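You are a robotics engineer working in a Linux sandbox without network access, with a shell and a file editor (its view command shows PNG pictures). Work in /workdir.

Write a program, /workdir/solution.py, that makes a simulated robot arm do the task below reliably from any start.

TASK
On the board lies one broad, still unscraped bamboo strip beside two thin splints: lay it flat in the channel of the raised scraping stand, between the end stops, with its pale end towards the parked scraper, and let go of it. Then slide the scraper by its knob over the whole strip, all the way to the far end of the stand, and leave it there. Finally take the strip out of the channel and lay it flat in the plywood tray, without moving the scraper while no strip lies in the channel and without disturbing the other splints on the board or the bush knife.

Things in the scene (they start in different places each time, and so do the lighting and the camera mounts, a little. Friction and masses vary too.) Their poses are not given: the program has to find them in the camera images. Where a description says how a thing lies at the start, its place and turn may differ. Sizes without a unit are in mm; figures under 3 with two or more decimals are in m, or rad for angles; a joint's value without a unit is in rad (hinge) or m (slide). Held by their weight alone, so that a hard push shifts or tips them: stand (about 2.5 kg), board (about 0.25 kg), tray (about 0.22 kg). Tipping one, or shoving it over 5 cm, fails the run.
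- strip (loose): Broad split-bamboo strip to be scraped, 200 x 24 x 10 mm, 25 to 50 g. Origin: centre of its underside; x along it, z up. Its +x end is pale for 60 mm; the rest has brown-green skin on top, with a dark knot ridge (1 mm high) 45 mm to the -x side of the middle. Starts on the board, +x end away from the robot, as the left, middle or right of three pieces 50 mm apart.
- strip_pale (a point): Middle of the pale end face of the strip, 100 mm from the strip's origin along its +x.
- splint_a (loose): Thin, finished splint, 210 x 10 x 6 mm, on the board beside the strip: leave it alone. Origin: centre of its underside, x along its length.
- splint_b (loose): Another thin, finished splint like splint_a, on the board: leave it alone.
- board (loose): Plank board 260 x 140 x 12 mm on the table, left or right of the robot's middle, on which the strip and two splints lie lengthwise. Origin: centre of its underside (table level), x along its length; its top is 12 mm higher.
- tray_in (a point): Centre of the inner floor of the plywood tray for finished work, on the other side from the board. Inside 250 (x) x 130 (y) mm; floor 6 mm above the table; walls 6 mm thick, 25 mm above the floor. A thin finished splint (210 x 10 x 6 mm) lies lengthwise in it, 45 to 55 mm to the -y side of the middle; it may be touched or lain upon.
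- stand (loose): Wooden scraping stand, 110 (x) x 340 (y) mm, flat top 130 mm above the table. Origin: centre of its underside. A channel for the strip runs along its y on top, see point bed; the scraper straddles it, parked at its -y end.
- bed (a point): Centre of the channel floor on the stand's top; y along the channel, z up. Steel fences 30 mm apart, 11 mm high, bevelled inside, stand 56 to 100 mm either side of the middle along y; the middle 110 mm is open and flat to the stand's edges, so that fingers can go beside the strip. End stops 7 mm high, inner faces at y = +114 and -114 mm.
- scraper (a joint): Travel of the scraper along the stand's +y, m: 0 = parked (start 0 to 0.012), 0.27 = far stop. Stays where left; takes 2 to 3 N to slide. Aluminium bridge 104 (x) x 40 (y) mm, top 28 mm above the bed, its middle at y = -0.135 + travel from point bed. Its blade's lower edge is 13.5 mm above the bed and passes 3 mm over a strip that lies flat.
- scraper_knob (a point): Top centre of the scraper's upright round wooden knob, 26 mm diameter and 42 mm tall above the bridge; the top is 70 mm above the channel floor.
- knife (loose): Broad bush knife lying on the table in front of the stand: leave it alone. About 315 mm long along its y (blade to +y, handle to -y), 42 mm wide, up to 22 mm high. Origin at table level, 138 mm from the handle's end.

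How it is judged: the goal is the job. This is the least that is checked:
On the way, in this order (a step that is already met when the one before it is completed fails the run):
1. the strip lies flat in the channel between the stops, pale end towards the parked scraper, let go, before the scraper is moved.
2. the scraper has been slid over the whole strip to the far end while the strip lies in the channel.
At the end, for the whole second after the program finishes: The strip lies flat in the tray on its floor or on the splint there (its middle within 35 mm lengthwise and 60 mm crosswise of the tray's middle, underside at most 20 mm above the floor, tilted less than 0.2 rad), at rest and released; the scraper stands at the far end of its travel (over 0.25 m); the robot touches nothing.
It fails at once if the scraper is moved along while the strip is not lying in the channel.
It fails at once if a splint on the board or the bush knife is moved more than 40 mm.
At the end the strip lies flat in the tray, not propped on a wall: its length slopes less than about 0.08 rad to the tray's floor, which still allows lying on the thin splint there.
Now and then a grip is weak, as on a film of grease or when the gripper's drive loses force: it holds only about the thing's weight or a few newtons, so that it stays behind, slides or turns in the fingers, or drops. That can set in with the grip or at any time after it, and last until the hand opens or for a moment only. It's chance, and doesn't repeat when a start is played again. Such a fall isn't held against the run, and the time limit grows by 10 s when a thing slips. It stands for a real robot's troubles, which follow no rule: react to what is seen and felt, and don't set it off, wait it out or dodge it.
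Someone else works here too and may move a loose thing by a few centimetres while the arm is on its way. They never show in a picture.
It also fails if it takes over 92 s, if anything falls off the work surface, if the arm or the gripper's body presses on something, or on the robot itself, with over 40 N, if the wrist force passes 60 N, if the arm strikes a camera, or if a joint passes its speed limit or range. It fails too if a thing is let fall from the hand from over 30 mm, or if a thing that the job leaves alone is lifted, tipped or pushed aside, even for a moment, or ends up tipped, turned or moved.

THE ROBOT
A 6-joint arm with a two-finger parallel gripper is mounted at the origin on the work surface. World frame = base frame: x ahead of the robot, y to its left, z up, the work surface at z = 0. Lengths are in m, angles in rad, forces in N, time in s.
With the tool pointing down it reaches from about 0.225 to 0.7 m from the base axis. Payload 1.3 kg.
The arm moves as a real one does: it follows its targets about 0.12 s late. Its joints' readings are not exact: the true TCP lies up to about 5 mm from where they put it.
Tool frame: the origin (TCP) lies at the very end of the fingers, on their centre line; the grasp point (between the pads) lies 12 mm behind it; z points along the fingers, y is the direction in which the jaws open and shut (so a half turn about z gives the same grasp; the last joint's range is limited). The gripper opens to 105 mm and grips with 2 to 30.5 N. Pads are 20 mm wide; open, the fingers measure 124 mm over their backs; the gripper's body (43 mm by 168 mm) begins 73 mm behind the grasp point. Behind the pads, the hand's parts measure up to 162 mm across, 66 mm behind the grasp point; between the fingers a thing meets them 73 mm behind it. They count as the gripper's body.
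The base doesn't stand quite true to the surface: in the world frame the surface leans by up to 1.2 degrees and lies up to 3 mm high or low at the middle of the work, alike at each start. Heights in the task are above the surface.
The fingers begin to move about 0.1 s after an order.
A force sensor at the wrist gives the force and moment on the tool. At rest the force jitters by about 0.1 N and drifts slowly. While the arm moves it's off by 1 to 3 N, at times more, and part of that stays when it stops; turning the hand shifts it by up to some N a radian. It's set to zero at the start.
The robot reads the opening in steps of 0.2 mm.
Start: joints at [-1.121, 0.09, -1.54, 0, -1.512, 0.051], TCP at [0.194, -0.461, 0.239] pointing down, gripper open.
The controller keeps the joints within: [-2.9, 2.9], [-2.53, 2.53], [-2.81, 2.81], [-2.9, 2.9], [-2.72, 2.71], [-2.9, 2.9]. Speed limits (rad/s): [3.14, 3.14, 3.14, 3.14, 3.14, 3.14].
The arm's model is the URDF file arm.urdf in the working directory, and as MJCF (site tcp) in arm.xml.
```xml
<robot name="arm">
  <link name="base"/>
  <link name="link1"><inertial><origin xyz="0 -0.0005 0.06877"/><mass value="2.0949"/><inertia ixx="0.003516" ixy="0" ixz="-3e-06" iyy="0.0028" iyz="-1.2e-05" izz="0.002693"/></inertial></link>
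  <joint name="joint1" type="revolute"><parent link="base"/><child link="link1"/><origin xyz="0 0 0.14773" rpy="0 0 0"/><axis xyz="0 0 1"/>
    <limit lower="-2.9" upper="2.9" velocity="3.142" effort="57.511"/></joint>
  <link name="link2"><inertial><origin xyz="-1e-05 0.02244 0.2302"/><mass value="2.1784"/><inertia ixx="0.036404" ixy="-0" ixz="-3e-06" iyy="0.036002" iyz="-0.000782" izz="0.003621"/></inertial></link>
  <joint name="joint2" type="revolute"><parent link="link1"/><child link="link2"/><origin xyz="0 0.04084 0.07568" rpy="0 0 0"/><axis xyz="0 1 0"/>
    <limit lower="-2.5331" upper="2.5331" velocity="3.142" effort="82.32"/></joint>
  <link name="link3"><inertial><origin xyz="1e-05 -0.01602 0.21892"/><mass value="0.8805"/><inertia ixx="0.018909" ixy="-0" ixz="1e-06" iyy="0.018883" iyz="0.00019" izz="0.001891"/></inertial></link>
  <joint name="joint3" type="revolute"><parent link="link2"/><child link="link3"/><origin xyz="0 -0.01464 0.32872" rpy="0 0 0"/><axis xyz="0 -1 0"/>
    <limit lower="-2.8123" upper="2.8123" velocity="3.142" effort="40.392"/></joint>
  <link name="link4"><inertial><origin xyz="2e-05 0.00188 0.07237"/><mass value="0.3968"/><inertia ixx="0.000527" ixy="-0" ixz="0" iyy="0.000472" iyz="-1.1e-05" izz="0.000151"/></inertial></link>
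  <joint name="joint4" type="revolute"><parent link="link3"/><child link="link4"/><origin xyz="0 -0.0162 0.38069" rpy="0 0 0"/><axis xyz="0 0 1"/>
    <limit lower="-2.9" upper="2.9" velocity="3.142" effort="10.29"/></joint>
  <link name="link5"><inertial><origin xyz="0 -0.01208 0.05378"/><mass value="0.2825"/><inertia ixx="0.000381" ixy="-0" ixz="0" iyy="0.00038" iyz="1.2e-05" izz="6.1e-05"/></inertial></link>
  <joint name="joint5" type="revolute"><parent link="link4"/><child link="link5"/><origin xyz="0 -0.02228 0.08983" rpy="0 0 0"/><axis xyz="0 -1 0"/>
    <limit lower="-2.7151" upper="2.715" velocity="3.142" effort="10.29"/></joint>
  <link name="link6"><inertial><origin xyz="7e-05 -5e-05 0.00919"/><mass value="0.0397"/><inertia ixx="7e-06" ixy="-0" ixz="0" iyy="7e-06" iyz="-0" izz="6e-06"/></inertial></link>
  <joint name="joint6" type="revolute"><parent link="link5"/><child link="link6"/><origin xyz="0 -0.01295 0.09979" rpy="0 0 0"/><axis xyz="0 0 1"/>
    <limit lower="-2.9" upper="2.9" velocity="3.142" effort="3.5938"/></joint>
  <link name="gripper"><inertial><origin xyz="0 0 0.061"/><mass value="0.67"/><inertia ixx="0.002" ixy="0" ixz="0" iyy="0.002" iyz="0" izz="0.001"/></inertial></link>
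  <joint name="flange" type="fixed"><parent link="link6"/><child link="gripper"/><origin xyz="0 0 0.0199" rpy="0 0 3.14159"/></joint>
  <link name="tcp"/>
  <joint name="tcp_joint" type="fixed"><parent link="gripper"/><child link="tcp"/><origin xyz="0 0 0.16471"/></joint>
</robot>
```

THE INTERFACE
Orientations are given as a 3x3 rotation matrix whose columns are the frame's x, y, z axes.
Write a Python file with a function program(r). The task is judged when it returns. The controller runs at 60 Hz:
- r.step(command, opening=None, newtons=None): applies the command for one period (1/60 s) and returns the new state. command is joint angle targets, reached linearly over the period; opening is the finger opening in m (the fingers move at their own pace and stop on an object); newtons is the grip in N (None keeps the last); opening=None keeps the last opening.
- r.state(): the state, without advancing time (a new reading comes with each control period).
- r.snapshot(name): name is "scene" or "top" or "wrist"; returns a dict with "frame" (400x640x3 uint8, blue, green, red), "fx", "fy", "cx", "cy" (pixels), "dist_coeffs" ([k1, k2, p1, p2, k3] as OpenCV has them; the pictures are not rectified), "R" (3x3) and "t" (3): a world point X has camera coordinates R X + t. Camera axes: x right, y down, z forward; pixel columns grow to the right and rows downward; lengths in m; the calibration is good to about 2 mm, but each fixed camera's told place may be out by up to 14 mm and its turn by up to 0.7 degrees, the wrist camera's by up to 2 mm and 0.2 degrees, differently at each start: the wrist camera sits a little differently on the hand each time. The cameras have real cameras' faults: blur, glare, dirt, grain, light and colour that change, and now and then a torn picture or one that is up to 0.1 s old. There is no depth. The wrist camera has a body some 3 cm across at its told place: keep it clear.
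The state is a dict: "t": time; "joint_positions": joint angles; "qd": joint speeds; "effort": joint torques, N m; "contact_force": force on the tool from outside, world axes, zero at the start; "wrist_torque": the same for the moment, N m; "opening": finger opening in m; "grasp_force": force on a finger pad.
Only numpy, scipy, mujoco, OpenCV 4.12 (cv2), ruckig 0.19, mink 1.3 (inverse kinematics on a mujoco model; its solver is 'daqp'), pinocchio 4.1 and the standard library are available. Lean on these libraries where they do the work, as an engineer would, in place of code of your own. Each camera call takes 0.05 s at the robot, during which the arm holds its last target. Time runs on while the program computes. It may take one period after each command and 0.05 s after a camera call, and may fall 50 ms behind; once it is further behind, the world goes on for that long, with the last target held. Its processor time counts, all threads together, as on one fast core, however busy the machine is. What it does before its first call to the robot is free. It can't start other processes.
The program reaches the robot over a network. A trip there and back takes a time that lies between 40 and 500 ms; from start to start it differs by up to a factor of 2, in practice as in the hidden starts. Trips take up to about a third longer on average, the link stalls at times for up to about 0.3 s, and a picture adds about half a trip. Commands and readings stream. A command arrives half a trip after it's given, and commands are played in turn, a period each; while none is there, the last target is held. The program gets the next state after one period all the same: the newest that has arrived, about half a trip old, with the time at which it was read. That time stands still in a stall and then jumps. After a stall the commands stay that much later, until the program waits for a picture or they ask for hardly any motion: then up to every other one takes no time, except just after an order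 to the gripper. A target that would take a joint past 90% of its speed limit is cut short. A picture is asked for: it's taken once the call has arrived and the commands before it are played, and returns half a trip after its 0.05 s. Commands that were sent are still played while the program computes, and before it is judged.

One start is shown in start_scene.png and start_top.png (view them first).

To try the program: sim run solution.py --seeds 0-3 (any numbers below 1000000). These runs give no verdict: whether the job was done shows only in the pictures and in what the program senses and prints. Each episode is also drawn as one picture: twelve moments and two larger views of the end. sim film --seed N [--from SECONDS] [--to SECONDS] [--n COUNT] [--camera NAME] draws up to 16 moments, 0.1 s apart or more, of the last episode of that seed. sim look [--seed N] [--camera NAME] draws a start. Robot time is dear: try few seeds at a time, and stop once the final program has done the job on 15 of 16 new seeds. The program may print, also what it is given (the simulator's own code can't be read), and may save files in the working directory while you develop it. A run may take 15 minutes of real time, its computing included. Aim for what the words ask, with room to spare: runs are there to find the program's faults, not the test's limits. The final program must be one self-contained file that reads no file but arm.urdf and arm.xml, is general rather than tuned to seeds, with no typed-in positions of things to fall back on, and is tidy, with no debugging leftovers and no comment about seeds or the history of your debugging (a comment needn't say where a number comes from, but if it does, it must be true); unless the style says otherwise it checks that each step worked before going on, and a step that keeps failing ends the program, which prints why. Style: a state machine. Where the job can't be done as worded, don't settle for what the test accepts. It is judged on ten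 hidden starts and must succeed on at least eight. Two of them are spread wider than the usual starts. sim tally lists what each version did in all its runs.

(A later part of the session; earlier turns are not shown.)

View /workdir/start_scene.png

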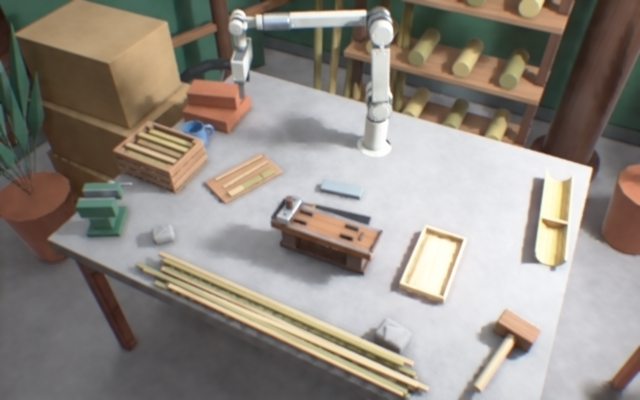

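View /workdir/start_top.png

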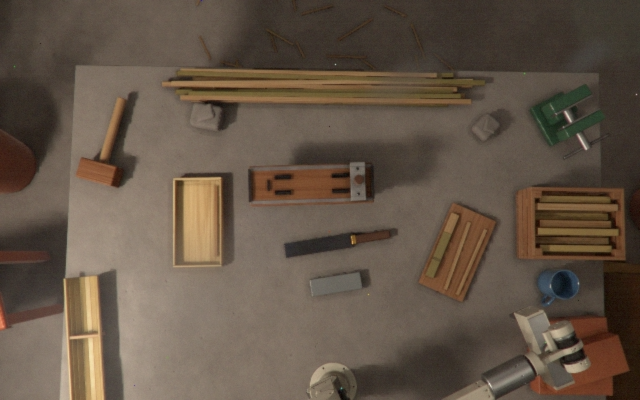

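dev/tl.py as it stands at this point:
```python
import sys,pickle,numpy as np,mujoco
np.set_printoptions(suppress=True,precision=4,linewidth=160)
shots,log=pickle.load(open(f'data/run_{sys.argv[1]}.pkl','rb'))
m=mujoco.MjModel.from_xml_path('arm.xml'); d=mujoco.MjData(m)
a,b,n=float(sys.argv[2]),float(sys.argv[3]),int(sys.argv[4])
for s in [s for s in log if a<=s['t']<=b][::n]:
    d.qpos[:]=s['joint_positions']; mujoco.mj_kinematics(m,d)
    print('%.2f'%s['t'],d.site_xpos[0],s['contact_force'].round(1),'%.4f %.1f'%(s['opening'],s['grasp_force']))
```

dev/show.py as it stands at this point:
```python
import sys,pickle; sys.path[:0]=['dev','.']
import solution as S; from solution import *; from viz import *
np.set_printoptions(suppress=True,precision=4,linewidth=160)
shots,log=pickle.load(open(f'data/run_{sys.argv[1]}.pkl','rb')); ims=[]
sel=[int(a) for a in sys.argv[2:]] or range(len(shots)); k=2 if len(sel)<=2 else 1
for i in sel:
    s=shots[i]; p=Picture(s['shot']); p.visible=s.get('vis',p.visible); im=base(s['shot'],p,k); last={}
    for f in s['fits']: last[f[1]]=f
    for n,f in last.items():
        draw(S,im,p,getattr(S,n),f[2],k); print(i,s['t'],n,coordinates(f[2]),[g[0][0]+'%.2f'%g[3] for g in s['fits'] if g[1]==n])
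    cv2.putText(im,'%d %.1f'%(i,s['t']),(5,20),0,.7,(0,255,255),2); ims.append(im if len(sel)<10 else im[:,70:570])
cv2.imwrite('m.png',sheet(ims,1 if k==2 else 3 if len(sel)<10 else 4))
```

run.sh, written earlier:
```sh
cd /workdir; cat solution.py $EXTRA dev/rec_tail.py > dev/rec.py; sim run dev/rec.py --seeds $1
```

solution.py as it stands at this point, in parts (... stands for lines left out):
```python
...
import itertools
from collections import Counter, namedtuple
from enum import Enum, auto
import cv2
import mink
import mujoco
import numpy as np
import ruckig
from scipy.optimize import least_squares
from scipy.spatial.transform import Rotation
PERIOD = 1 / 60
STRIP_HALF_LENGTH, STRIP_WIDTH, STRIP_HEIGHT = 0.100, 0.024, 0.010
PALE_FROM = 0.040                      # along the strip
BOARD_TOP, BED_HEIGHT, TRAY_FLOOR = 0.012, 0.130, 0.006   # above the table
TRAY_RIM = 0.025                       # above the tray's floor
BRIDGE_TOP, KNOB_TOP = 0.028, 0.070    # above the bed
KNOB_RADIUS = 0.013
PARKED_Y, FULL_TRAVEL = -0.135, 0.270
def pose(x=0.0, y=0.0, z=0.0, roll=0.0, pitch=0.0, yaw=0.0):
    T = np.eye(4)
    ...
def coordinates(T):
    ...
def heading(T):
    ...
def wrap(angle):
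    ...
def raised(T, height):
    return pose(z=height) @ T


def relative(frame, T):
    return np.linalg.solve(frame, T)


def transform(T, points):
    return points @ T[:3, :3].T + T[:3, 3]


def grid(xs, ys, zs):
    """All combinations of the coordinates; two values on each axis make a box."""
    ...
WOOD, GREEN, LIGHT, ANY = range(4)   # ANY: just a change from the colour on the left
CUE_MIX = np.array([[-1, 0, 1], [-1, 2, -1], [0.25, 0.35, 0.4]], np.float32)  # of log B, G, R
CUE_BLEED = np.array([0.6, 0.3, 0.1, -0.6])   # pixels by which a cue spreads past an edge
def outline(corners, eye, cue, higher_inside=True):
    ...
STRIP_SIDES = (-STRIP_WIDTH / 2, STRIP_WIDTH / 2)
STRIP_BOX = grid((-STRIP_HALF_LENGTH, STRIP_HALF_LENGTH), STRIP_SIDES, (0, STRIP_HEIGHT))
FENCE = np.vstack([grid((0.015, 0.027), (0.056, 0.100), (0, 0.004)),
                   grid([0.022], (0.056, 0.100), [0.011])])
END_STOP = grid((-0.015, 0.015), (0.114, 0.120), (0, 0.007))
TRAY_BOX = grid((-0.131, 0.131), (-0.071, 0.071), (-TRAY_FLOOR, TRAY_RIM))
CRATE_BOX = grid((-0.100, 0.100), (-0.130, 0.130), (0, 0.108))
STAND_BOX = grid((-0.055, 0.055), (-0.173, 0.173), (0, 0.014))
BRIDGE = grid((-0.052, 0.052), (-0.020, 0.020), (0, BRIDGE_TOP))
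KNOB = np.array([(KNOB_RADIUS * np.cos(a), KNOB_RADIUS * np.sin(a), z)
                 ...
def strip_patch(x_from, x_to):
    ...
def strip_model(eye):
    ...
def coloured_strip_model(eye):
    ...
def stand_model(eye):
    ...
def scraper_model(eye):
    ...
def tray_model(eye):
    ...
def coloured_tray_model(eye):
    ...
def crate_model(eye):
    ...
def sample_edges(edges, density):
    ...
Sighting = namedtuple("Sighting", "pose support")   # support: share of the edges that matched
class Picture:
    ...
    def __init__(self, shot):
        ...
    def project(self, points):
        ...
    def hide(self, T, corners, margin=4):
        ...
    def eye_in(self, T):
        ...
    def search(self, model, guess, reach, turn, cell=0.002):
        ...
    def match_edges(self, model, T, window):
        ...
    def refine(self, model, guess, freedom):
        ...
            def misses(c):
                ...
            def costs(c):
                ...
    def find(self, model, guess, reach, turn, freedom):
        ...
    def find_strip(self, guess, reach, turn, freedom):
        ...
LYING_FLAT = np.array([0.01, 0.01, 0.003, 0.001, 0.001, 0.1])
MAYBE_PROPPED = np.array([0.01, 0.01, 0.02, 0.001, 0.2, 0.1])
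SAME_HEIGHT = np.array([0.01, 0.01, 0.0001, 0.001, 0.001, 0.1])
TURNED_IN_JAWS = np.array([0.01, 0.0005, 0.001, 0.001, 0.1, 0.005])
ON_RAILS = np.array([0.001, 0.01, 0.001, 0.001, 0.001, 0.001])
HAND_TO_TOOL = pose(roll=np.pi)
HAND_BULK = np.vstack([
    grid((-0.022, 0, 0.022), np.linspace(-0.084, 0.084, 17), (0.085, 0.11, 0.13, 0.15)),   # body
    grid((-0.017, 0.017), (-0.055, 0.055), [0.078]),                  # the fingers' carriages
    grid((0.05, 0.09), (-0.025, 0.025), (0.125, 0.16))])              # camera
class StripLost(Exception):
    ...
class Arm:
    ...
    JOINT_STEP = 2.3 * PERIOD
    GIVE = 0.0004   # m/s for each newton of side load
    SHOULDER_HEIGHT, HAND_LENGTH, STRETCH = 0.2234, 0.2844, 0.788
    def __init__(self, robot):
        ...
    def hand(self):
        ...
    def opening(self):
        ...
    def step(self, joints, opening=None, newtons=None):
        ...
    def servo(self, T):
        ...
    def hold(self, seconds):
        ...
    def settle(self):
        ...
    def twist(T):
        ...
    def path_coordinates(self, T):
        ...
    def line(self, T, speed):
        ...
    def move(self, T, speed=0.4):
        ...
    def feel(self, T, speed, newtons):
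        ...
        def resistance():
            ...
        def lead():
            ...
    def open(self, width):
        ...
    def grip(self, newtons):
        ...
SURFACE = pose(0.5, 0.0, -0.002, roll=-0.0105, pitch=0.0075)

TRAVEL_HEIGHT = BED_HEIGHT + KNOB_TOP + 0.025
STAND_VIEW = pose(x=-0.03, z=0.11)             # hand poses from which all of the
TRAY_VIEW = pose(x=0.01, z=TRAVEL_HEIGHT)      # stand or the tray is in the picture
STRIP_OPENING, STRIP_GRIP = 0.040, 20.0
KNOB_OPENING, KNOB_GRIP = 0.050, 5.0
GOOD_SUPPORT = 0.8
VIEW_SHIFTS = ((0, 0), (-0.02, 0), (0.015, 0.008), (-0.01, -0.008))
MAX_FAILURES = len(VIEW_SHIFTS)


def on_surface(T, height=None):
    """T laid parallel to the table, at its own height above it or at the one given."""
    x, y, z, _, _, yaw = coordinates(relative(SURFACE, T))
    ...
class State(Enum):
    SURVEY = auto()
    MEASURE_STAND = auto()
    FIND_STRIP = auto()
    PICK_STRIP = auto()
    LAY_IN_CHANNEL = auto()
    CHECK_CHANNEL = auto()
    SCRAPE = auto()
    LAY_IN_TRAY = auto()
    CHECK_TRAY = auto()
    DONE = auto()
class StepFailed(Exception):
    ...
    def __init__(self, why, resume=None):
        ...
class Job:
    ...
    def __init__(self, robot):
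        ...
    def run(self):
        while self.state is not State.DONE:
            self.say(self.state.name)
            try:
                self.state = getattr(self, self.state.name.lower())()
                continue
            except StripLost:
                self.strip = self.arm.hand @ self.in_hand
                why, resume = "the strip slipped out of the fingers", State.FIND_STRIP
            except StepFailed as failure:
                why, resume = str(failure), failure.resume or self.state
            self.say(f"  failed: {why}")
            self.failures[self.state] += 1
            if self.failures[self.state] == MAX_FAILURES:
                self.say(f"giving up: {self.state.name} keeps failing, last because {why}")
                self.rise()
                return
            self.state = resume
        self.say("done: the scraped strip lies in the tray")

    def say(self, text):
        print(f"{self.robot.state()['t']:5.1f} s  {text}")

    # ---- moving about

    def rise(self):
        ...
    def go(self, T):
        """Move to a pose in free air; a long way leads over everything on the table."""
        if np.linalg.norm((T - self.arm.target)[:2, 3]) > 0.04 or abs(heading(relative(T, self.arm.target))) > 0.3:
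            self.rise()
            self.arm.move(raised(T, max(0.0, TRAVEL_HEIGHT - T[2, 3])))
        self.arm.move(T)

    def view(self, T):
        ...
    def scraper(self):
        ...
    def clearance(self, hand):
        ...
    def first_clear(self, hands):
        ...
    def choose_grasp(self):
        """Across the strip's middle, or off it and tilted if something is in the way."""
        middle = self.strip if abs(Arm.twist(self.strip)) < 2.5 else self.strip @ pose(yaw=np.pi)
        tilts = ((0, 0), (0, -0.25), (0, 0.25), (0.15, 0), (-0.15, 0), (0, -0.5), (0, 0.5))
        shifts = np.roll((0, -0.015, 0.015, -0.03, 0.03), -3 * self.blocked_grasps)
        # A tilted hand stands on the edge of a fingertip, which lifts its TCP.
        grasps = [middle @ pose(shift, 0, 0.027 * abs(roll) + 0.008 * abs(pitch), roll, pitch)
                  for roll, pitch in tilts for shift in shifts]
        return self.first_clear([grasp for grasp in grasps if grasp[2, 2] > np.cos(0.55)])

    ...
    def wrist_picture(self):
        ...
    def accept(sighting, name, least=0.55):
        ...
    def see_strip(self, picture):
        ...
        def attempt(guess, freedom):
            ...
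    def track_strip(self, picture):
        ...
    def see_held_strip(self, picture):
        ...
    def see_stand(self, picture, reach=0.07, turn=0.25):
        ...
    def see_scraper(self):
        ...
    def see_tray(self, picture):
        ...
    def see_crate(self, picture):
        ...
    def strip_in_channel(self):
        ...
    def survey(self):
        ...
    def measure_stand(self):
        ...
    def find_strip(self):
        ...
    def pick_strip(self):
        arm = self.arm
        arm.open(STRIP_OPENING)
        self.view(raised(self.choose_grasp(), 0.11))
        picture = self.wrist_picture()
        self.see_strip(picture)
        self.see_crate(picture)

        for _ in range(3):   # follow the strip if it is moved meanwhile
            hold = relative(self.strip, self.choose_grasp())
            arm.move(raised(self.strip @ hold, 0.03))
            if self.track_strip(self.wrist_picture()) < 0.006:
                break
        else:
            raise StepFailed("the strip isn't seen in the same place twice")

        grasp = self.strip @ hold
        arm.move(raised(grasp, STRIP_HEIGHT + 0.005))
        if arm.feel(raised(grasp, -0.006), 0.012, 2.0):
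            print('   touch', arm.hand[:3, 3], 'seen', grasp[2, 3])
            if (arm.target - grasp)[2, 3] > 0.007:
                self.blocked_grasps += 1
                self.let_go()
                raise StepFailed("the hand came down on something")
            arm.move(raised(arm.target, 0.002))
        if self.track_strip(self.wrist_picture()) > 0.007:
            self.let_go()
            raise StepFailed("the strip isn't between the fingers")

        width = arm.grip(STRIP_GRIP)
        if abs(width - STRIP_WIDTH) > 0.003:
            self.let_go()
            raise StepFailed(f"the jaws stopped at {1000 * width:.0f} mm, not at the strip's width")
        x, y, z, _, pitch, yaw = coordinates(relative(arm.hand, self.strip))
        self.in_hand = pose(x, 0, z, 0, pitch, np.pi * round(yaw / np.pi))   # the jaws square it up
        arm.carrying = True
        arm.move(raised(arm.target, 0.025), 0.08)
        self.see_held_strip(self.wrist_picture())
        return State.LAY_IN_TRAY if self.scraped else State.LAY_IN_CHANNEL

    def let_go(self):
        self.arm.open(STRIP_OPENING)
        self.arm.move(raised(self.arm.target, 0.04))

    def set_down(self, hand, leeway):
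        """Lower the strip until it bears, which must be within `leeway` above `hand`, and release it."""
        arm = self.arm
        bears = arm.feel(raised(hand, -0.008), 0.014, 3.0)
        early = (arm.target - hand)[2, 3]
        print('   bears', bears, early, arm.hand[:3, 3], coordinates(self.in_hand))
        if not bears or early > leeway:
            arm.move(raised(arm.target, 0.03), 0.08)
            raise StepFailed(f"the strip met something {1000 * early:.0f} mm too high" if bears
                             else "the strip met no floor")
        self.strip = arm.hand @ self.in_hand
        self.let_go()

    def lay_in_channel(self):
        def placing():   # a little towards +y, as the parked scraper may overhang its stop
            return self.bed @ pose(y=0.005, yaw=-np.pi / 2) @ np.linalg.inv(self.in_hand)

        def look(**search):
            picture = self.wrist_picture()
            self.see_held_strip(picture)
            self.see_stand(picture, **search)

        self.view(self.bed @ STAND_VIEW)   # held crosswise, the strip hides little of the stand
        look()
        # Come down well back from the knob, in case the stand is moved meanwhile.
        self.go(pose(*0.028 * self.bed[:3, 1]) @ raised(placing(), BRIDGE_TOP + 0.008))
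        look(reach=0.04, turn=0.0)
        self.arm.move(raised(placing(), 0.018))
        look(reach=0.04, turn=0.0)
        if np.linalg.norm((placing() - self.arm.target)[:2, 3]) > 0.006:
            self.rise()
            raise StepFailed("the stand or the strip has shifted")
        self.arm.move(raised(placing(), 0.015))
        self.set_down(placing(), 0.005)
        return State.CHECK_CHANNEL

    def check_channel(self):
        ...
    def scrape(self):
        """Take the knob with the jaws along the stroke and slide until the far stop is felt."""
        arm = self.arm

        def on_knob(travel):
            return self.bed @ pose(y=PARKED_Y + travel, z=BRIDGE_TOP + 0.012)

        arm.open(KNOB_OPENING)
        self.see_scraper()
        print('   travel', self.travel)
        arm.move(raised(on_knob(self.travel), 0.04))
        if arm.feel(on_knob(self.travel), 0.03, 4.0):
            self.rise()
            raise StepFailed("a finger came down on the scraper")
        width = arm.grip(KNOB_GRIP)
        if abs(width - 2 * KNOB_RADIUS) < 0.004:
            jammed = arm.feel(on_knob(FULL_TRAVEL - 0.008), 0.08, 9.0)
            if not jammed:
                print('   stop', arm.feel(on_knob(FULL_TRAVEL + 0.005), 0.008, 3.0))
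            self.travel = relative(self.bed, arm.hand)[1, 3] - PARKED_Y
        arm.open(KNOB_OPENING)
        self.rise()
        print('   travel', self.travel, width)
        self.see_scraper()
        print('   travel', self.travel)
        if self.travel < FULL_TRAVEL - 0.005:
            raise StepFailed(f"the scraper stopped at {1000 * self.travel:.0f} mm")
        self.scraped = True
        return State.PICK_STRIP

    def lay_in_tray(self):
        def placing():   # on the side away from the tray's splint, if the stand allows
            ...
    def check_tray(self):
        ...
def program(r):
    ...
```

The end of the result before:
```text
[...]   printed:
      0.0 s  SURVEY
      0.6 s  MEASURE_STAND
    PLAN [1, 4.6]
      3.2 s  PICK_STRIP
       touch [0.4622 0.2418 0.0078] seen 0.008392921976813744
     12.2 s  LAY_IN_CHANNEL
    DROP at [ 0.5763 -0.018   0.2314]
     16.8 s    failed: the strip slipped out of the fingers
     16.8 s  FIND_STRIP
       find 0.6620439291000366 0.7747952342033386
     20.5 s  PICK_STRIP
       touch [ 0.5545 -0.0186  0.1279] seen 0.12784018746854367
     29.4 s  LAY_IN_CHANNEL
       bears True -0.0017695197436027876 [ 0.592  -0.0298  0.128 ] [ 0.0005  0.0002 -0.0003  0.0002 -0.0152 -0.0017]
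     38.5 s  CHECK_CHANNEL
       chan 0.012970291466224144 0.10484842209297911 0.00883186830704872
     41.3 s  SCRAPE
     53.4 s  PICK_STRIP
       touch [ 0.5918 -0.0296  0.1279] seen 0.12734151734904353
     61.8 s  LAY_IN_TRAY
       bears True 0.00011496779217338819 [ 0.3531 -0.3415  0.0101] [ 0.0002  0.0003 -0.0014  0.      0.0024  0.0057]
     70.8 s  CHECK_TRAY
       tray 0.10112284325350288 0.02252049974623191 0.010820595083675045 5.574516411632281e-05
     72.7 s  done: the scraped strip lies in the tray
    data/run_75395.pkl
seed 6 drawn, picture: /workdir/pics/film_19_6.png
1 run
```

```bash
cd /workdir; python3 dev/tl.py 4988 9.3 11.4 5; echo; python3 dev/tl.py 59714 22.8 25.1 5; cat > dev/pk.py <<'E'
import sys,pickle,numpy as np
from scipy.signal import find_peaks
for run in sys.argv[1:]:
    shots,log=pickle.load(open(f'data/run_{run}.pkl','rb'))
    f=np.array([s['contact_force'] for s in log]); n=np.linalg.norm(f,axis=1)
    print(run,[(round(log[i]['t'],1),f[i].round().tolist()) for i in find_peaks(n,height=11,distance=60)[0]])
E
python3 dev/pk.py 59714 75395 4988 58737; python3 dev/show.py 59714 6 7 9 13 14 19 22 23 24
```

View /workdir/m.png

```text
9.32 [ 0.4243 -0.2768  0.0135] [-4.4  0.7  8.3] 0.0400 4.1
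9.40 [ 0.4243 -0.2768  0.0135] [-3.4  0.1  7.5] 0.0400 3.7
9.48 [ 0.4243 -0.2767  0.0135] [-1.6 -1.3  5.5] 0.0400 2.6
9.57 [ 0.4243 -0.2767  0.0135] [ 0.4 -2.4  3.6] 0.0400 1.7
9.65 [ 0.4239 -0.2766  0.0136] [ 0.6 -3.2  3.8] 0.0400 1.7
9.73 [ 0.4237 -0.2764  0.0136] [ 0.6 -3.1  3.7] 0.0400 1.7
9.82 [ 0.4234 -0.2763  0.0136] [-0.  -3.1  2.6] 0.0400 1.2
9.90 [ 0.4231 -0.2761  0.0136] [-0.8 -2.2  1.1] 0.0400 0.4
9.97 [ 0.4228 -0.2759  0.0137] [-1.5 -1.9  0.1] 0.0400 0.0
10.07 [ 0.4229 -0.276   0.014 ] [-1.4 -2.1  0.2] 0.0400 0.0
10.15 [ 0.423  -0.276   0.0144] [-1.3 -2.   0.1] 0.0400 0.0
10.23 [ 0.4231 -0.2761  0.0147] [-1.2 -2.2 -0.1] 0.0400 0.0
10.44 [ 0.4233 -0.2762  0.015 ] [-1.4 -2.  -0. ] 0.0400 0.0
10.53 [ 0.4233 -0.2762  0.0151] [-1.3 -2.  -0.2] 0.0400 0.0
10.61 [ 0.4233 -0.2762  0.0151] [-1.5 -2.1 -0.2] 0.0350 0.0
10.70 [ 0.4233 -0.2762  0.0151] [-1.6 -2.1 -0. ] 0.0237 20.0
10.78 [ 0.4233 -0.2762  0.0151] [-1.2 -2.1 -0.1] 0.0237 20.0
10.86 [ 0.4233 -0.2762  0.0151] [-1.4 -1.9 -0.2] 0.0237 20.0
10.95 [ 0.4233 -0.2761  0.0151] [-1.3 -2.1  0.2] 0.0239 1.9
11.03 [ 0.4232 -0.276   0.0153] [-1.4 -1.9 -0.1] 0.0239 1.7
11.12 [ 0.4227 -0.2757  0.0182] [-0.9 -2.2 -0.3] 0.0239 1.7
11.20 [ 0.4232 -0.276   0.0243] [-1.3 -1.9  0.1] 0.0161 0.0
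11.28 [ 0.4238 -0.2764  0.0307] [-1.8 -1.3 -0.8] 0.0033 0.0
11.37 [ 0.4243 -0.2767  0.0375] [-1.8 -1.9 -0.1] 0.0005 0.0

22.80 [ 0.4617  0.0437 -0.0017] [-3.3 -0.8 11.6] 0.0400 5.7
22.88 [ 0.4617  0.0437 -0.0017] [-3.1 -0.8 11.6] 0.0400 5.7
22.97 [ 0.4617  0.0437 -0.0017] [-2.6 -0.7 11. ] 0.0400 5.4
23.05 [ 0.4617  0.0437 -0.0017] [-0.8 -0.6  9. ] 0.0400 4.4
23.13 [ 0.4617  0.0437 -0.0017] [ 1.6 -0.5  6.4] 0.0400 3.1
23.21 [ 0.4617  0.0437 -0.0017] [ 2.4 -0.5  5.4] 0.0400 2.6
23.30 [ 0.4617  0.0437 -0.0017] [ 2.7 -0.6  5.1] 0.0400 2.5
23.38 [ 0.4617  0.0437 -0.0017] [ 3.2 -0.6  4.5] 0.0400 2.2
23.46 [ 0.4616  0.0437 -0.0017] [ 4.5 -0.6  3.2] 0.0400 1.5
23.55 [ 0.461   0.0436 -0.0017] [ 2.6 -0.5  1.1] 0.0400 0.2
23.62 [ 0.4604  0.0435 -0.0017] [ 1.6 -1.2  0.7] 0.0400 0.4
23.72 [ 0.4604  0.0435 -0.0014] [ 1.4 -1.1  0.2] 0.0400 0.0
23.80 [ 0.4606  0.0436 -0.001 ] [ 1.2 -1.3  0.4] 0.0400 0.0
23.88 [ 0.4608  0.0436 -0.0006] [ 1.2 -1.   0.2] 0.0400 0.0
24.09 [ 0.461   0.0436 -0.0001] [ 1.  -1.   0.3] 0.0400 0.0
24.24 [ 0.4611  0.0436 -0.    ] [ 1. -1. -0.] 0.0400 0.0
24.32 [ 0.4611  0.0436 -0.    ] [ 1.2 -1.1  0.1] 0.0383 0.0
24.40 [0.4611 0.0437 0.    ] [ 1.1 -1.   0.2] 0.0259 0.0
24.49 [0.4611 0.0437 0.    ] [ 1.  -1.1  0.1] 0.0237 20.0
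24.57 [0.4611 0.0437 0.    ] [ 1.1 -1.   0.1] 0.0237 20.0
24.66 [0.4611 0.0437 0.    ] [ 1.  -1.1  0.2] 0.0239 3.6
24.74 [0.461  0.0437 0.    ] [ 1.3 -1.  -0.4] 0.0239 1.7
24.82 [0.4604 0.0436 0.0012] [ 1.5 -1.1 -0.4] 0.0239 1.7
24.91 [0.46   0.0435 0.0055] [ 0.9 -1.5 -0.8] 0.0239 1.7
24.98 [0.4606 0.0436 0.0116] [ 1.2 -2.2  0.2] 0.0081 0.0
25.07 [0.4615 0.0437 0.0192] [ 1.8 -1.7 -0.1] 0.0012 0.0
59714 [(22.8, [-3.0, -1.0, 12.0]), (34.8, [-9.0, 0.0, 24.0]), (77.8, [-1.0, 0.0, 13.0])]
75395 [(26.8, [-7.0, 1.0, 10.0]), (46.4, [-8.0, -4.0, 6.0]), (48.9, [-9.0, -4.0, -5.0]), (69.9, [-9.0, 3.0, 19.0])]
4988 [(76.6, [-5.0, -4.0, 10.0])]
58737 [(10.5, [-5.0, 5.0, 13.0]), (38.2, [-9.0, -3.0, 8.0])]
6 16.8583 coloured_strip_model [0.5981 0.1104 0.1249 0.007  0.0109 1.5195] ['s0.79', 's0.37']
7 19.5167 coloured_strip_model [ 0.4896  0.0211  0.0099 -0.0129 -0.0005 -0.662 ] ['s0.68']
7 19.5167 strip_model [ 0.4847  0.0259 -0.0054 -0.0129 -0.0004 -0.6657] ['r0.96']
9 24.075 coloured_strip_model [ 0.4852  0.0251 -0.0053 -0.0129  0.0003 -0.6698] ['s0.79']
9 24.075 strip_model [ 0.4854  0.0249 -0.0052 -0.0129  0.0008 -0.6714] ['r0.85']
13 35.9167 coloured_strip_model [ 0.4865  0.0238 -0.0045 -0.0129 -0.0004 -0.6658] ['s0.79']
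13 35.9167 strip_model [ 0.4851  0.0247 -0.0045 -0.013  -0.0002 -0.6671] ['r0.95']
14 37.2667 strip_model [ 0.485   0.0251  0.0221 -0.0137 -0.0003 -0.6648] ['r0.99']
19 51.0083 stand_model [ 0.6275  0.0494  0.1273 -0.0101  0.0063 -0.071 ] ['s0.60', 'r0.83', 'r0.83']
19 51.0083 scraper_model [ 0.6223 -0.0783  0.1287 -0.0101  0.0066 -0.071 ] ['s0.55', 'r0.48']
22 64.9167 coloured_strip_model [ 0.6279  0.0531  0.123  -0.0067 -0.0106 -1.6482] ['s0.79']
22 64.9167 strip_model [ 0.6285  0.0547  0.1229 -0.0067 -0.0102 -1.6494] ['r0.90']
23 68.1 coloured_strip_model [ 0.6283  0.0527  0.1229 -0.0067 -0.0102 -1.6494] ['s0.78']
23 68.1 strip_model [ 0.6286  0.0546  0.1231 -0.0067 -0.0093 -1.6503] ['r0.88']
24 69.4167 strip_model [ 0.6295  0.0546  0.1495 -0.0058 -0.0078 -1.6509] ['r0.92']
```

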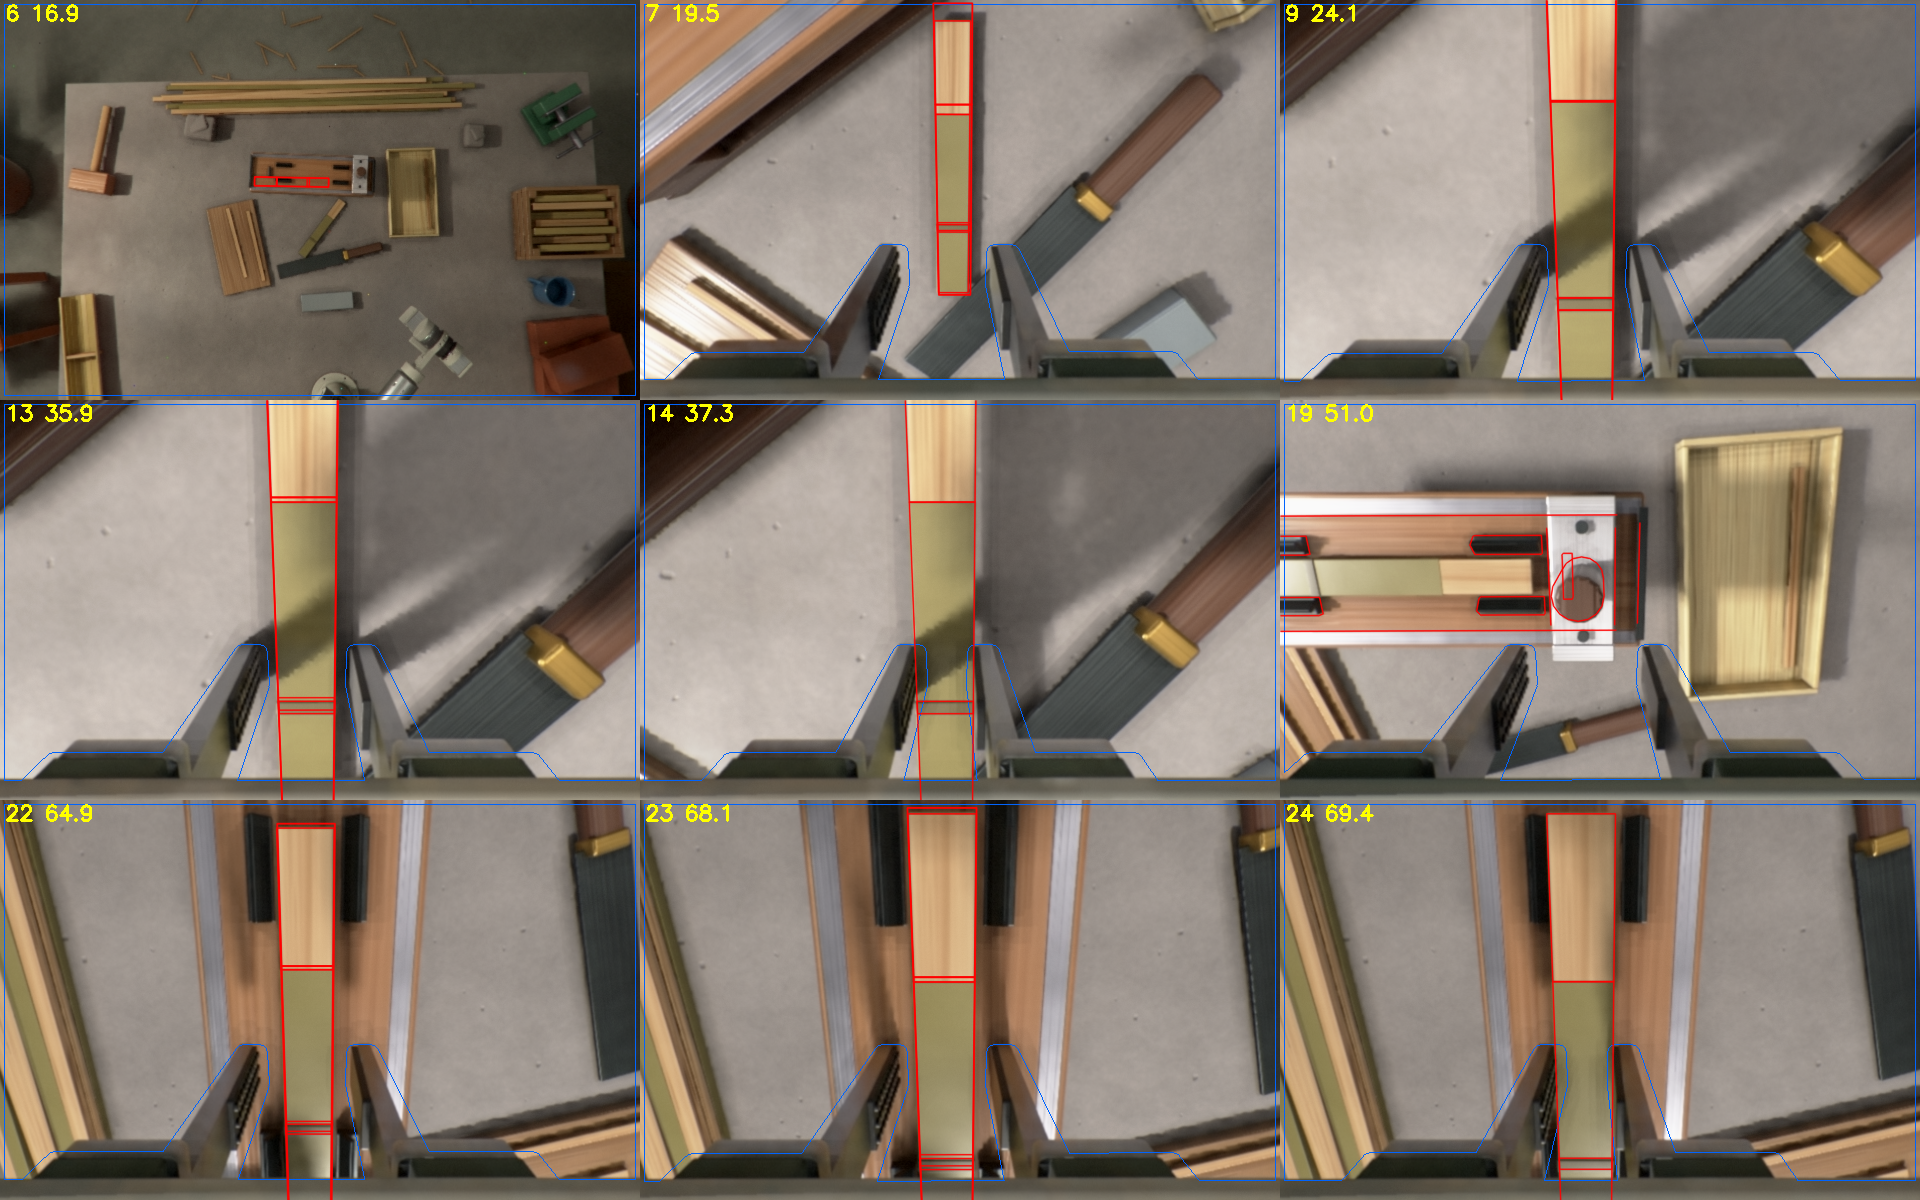

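```bash
cd /workdir; python3 - <<'E'
exec(open('dev/ed.py').read())
rep('''                self.strip = self.arm.hand @ self.in_hand
                why, resume = "the strip slipped out of the fingers", State.FIND_STRIP
''','''                why, resume = "the strip slipped out of the fingers", self.after_slip()
''')
rep("    def say(self",'''    def after_slip(self):
        """The state that looks for the strip where it has most likely come down."""
        self.arm.open(STRIP_OPENING)
        if self.state is State.PICK_STRIP:
            return State.PICK_STRIP
        self.strip = self.arm.hand @ self.in_hand
        goal, height, check = ((self.tray, TRAY_FLOOR, State.CHECK_TRAY) if self.scraped
                               else (self.bed, BED_HEIGHT, State.CHECK_CHANNEL))
        if apart(self.strip, goal) > 0.035:
            return State.FIND_STRIP
        self.strip = on_surface(self.strip, height)
        return check

    def say(self''')
rep("def transform(",'''def apart(A, B):
    """Horizontal distance between two poses."""
    return np.linalg.norm((A - B)[:2, 3])


def transform(''')
rep("np.linalg.norm((T - self.arm.target)[:2, 3]) > 0.04","apart(T, self.arm.target) > 0.04")
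rep("np.linalg.norm((placing() - self.arm.target)[:2, 3]) > 0.006","apart(placing(), self.arm.target) > 0.01")
between("        middle = self.strip if abs","        shifts = np.roll",'''        middles = [T for T in (self.strip, self.strip @ pose(yaw=np.pi)) if abs(Arm.twist(T)) < 2.5]
        tilts = ((0, 0), (0, -0.25), (0, 0.25), (0.15, 0), (-0.15, 0), (0, -0.5))
''')
rep("for roll, pitch in tilts for shift in shifts]","for middle in middles for roll, pitch in tilts for shift in shifts]")
between("        if arm.feel(raised(grasp, -0.006)","    def let_go",'''        if arm.feel(raised(grasp, -0.005), TOUCH_SPEED, 2.0):
            print('   touch', arm.hand[:3, 3], 'seen', grasp[2, 3])
            if (arm.target - grasp)[2, 3] > 0.008:
                self.abandon_grasp("the hand came down on something")
            arm.move(raised(arm.target, 0.002))
        if self.track_strip(self.wrist_picture()) > 0.007:
            self.abandon_grasp("the strip isn't between the fingers")

        width = arm.grip(STRIP_GRIP)
        if abs(width - STRIP_WIDTH) > 0.003:
            self.abandon_grasp(f"the jaws stopped at {1000 * width:.0f} mm, not at the strip's width")
        x, _, z, _, pitch, yaw = coordinates(relative(arm.hand, self.strip))
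        self.in_hand = pose(x, 0, z, 0, pitch, np.pi * round(yaw / np.pi))   # the jaws square it up
        arm.carrying = True
        arm.move(raised(arm.target, 0.025), 0.08)
        arm.settle()
        return State.LAY_IN_TRAY if self.scraped else State.LAY_IN_CHANNEL

    def abandon_grasp(self, why):
        self.blocked_grasps += 1
        self.let_go()
        raise StepFailed(why)

''')
rep("raised(hand, -0.008), 0.014, 3.0","raised(hand, -0.010), TOUCH_SPEED, 2.5")
rep("GOOD_SUPPORT = 0.8\n","TOUCH_SPEED = 0.012\nGOOD_SUPPORT = 0.8\n")
rep("            return self.bed @ pose(y=0.005, yaw=-np.pi / 2) @ np.linalg.inv(self.in_hand)","            strip = self.bed @ pose(y=0.005, yaw=-np.pi / 2)\n            return self.first_clear([strip @ np.linalg.inv(self.in_hand)])")
rep('''        self.see_scraper()
        print('   travel', self.travel)
        arm.move(raised(on_knob(self.travel), 0.04))
        if arm.feel(on_knob(self.travel), 0.03, 4.0):''','''        picture = self.see_scraper()
        print('   travel', self.travel)
        if self.travel < 0.02:   # further on, the scraper hides the strip
            self.track_strip(picture)
            if not self.strip_in_channel():
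                raise StepFailed("the strip seems to have left the channel", State.CHECK_CHANNEL)
        arm.move(raised(on_knob(self.travel), 0.036))
        if arm.feel(on_knob(self.travel), 0.024, 4.0):''')
rep('''            self.travel = relative(self.bed, arm.hand)[1, 3] - PARKED_Y
''','''            trailing = (arm.opening - width) / 2   # if the knob has forced the jaws apart
            self.travel = relative(self.bed, arm.hand)[1, 3] - PARKED_Y - trailing
''')
save()
E
cat > dev/sup.py <<'E'
import glob,pickle,numpy as np,collections,os,time,sys
D=collections.defaultdict(list)
for f in sorted(glob.glob('data/run_*.pkl'),key=os.path.getmtime)[-int(sys.argv[1]):]:
    for i,s in enumerate(pickle.load(open(f,'rb'))[0]):
        b={}
        for g in s['fits']: k=(s['name'],g[1],g[0]); b[k]=max(b.get(k,0),g[3])
        for k,v in b.items(): D[k].append((round(float(v),2),f[9:-4],i))
for k,v in sorted(D.items()): print(k,len(v),np.median([x[0] for x in v]),sorted(v)[:4])
E
for p in "7 2 2.0" "8 2 2.5" "10 2 3.6" "12 1 6.6"; do set -- $p; echo "[$2,$3]" > dev/plan.json; EXTRA=dev/drop.py bash dev/run.sh $1 | grep -v -e travel -e crate -e stop\ -e PLAN -e SURV -e MEAS; done; python3 dev/sup.py 10
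```

```text
('top', 'coloured_strip_model', 'search') 16 0.76 [(0.72, '38633', 0), (0.73, '87725', 0), (0.74, '58737', 0), (0.74, '87725', 14)]
('top', 'coloured_tray_model', 'search') 10 0.755 [(0.72, '5778', 0), (0.74, '75395', 0), (0.74, '8696', 0), (0.75, '58737', 0)]
('top', 'crate_model', 'search') 10 0.66 [(0.64, '38633', 0), (0.65, '58737', 0), (0.65, '8696', 0), (0.66, '4988', 0)]
('top', 'stand_model', 'search') 10 0.575 [(0.53, '8696', 0), (0.54, '89689', 0), (0.55, '59714', 0), (0.57, '5778', 0)]
('wrist', 'coloured_strip_model', 'search') 113 0.79 [(0.57, '59714', 26), (0.64, '5778', 17), (0.66, '38633', 15), (0.66, '58737', 20)]
('wrist', 'coloured_tray_model', 'search') 21 0.89 [(0.87, '75395', 22), (0.87, '89689', 14), (0.87, '89689', 19), (0.88, '5778', 16)]
('wrist', 'crate_model', 'refine') 3 1.0 [(0.82, '5778', 2), (1.0, '58737', 2), (1.0, '89689', 18)]
('wrist', 'crate_model', 'search') 3 0.58 [(0.41, '58737', 2), (0.58, '89689', 18), (0.62, '5778', 2)]
('wrist', 'scraper_model', 'refine') 20 0.45 [(0.38, '38633', 10), (0.38, '59714', 20), (0.39, '5778', 11), (0.41, '5778', 10)]
('wrist', 'scraper_model', 'search') 20 0.545 [(0.39, '8696', 14), (0.43, '75395', 17), (0.44, '8696', 13), (0.49, '75395', 16)]
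('wrist', 'stand_model', 'refine') 77 0.86 [(0.71, '58737', 8), (0.72, '4988', 15), (0.74, '4988', 1), (0.74, '75395', 12)]
('wrist', 'stand_model', 'search') 77 0.63 [(0.4, '5778', 7), (0.4, '58737', 7), (0.4, '58737', 10), (0.45, '8696', 7)]
('wrist', 'strip_model', 'refine') 171 0.92 [(0.63, '75395', 10), (0.77, '87725', 16), (0.77, '87725', 17), (0.8, '5778', 4)]
('wrist', 'tray_model', 'refine') 21 0.98 [(0.59, '5778', 16), (0.61, '5778', 17), (0.82, '4988', 26), (0.82, '8696', 20)]
grep: PLAN: No such file or directory
grep: PLAN: No such file or directory
grep: PLAN: No such file or directory
grep: PLAN: No such file or directory
```

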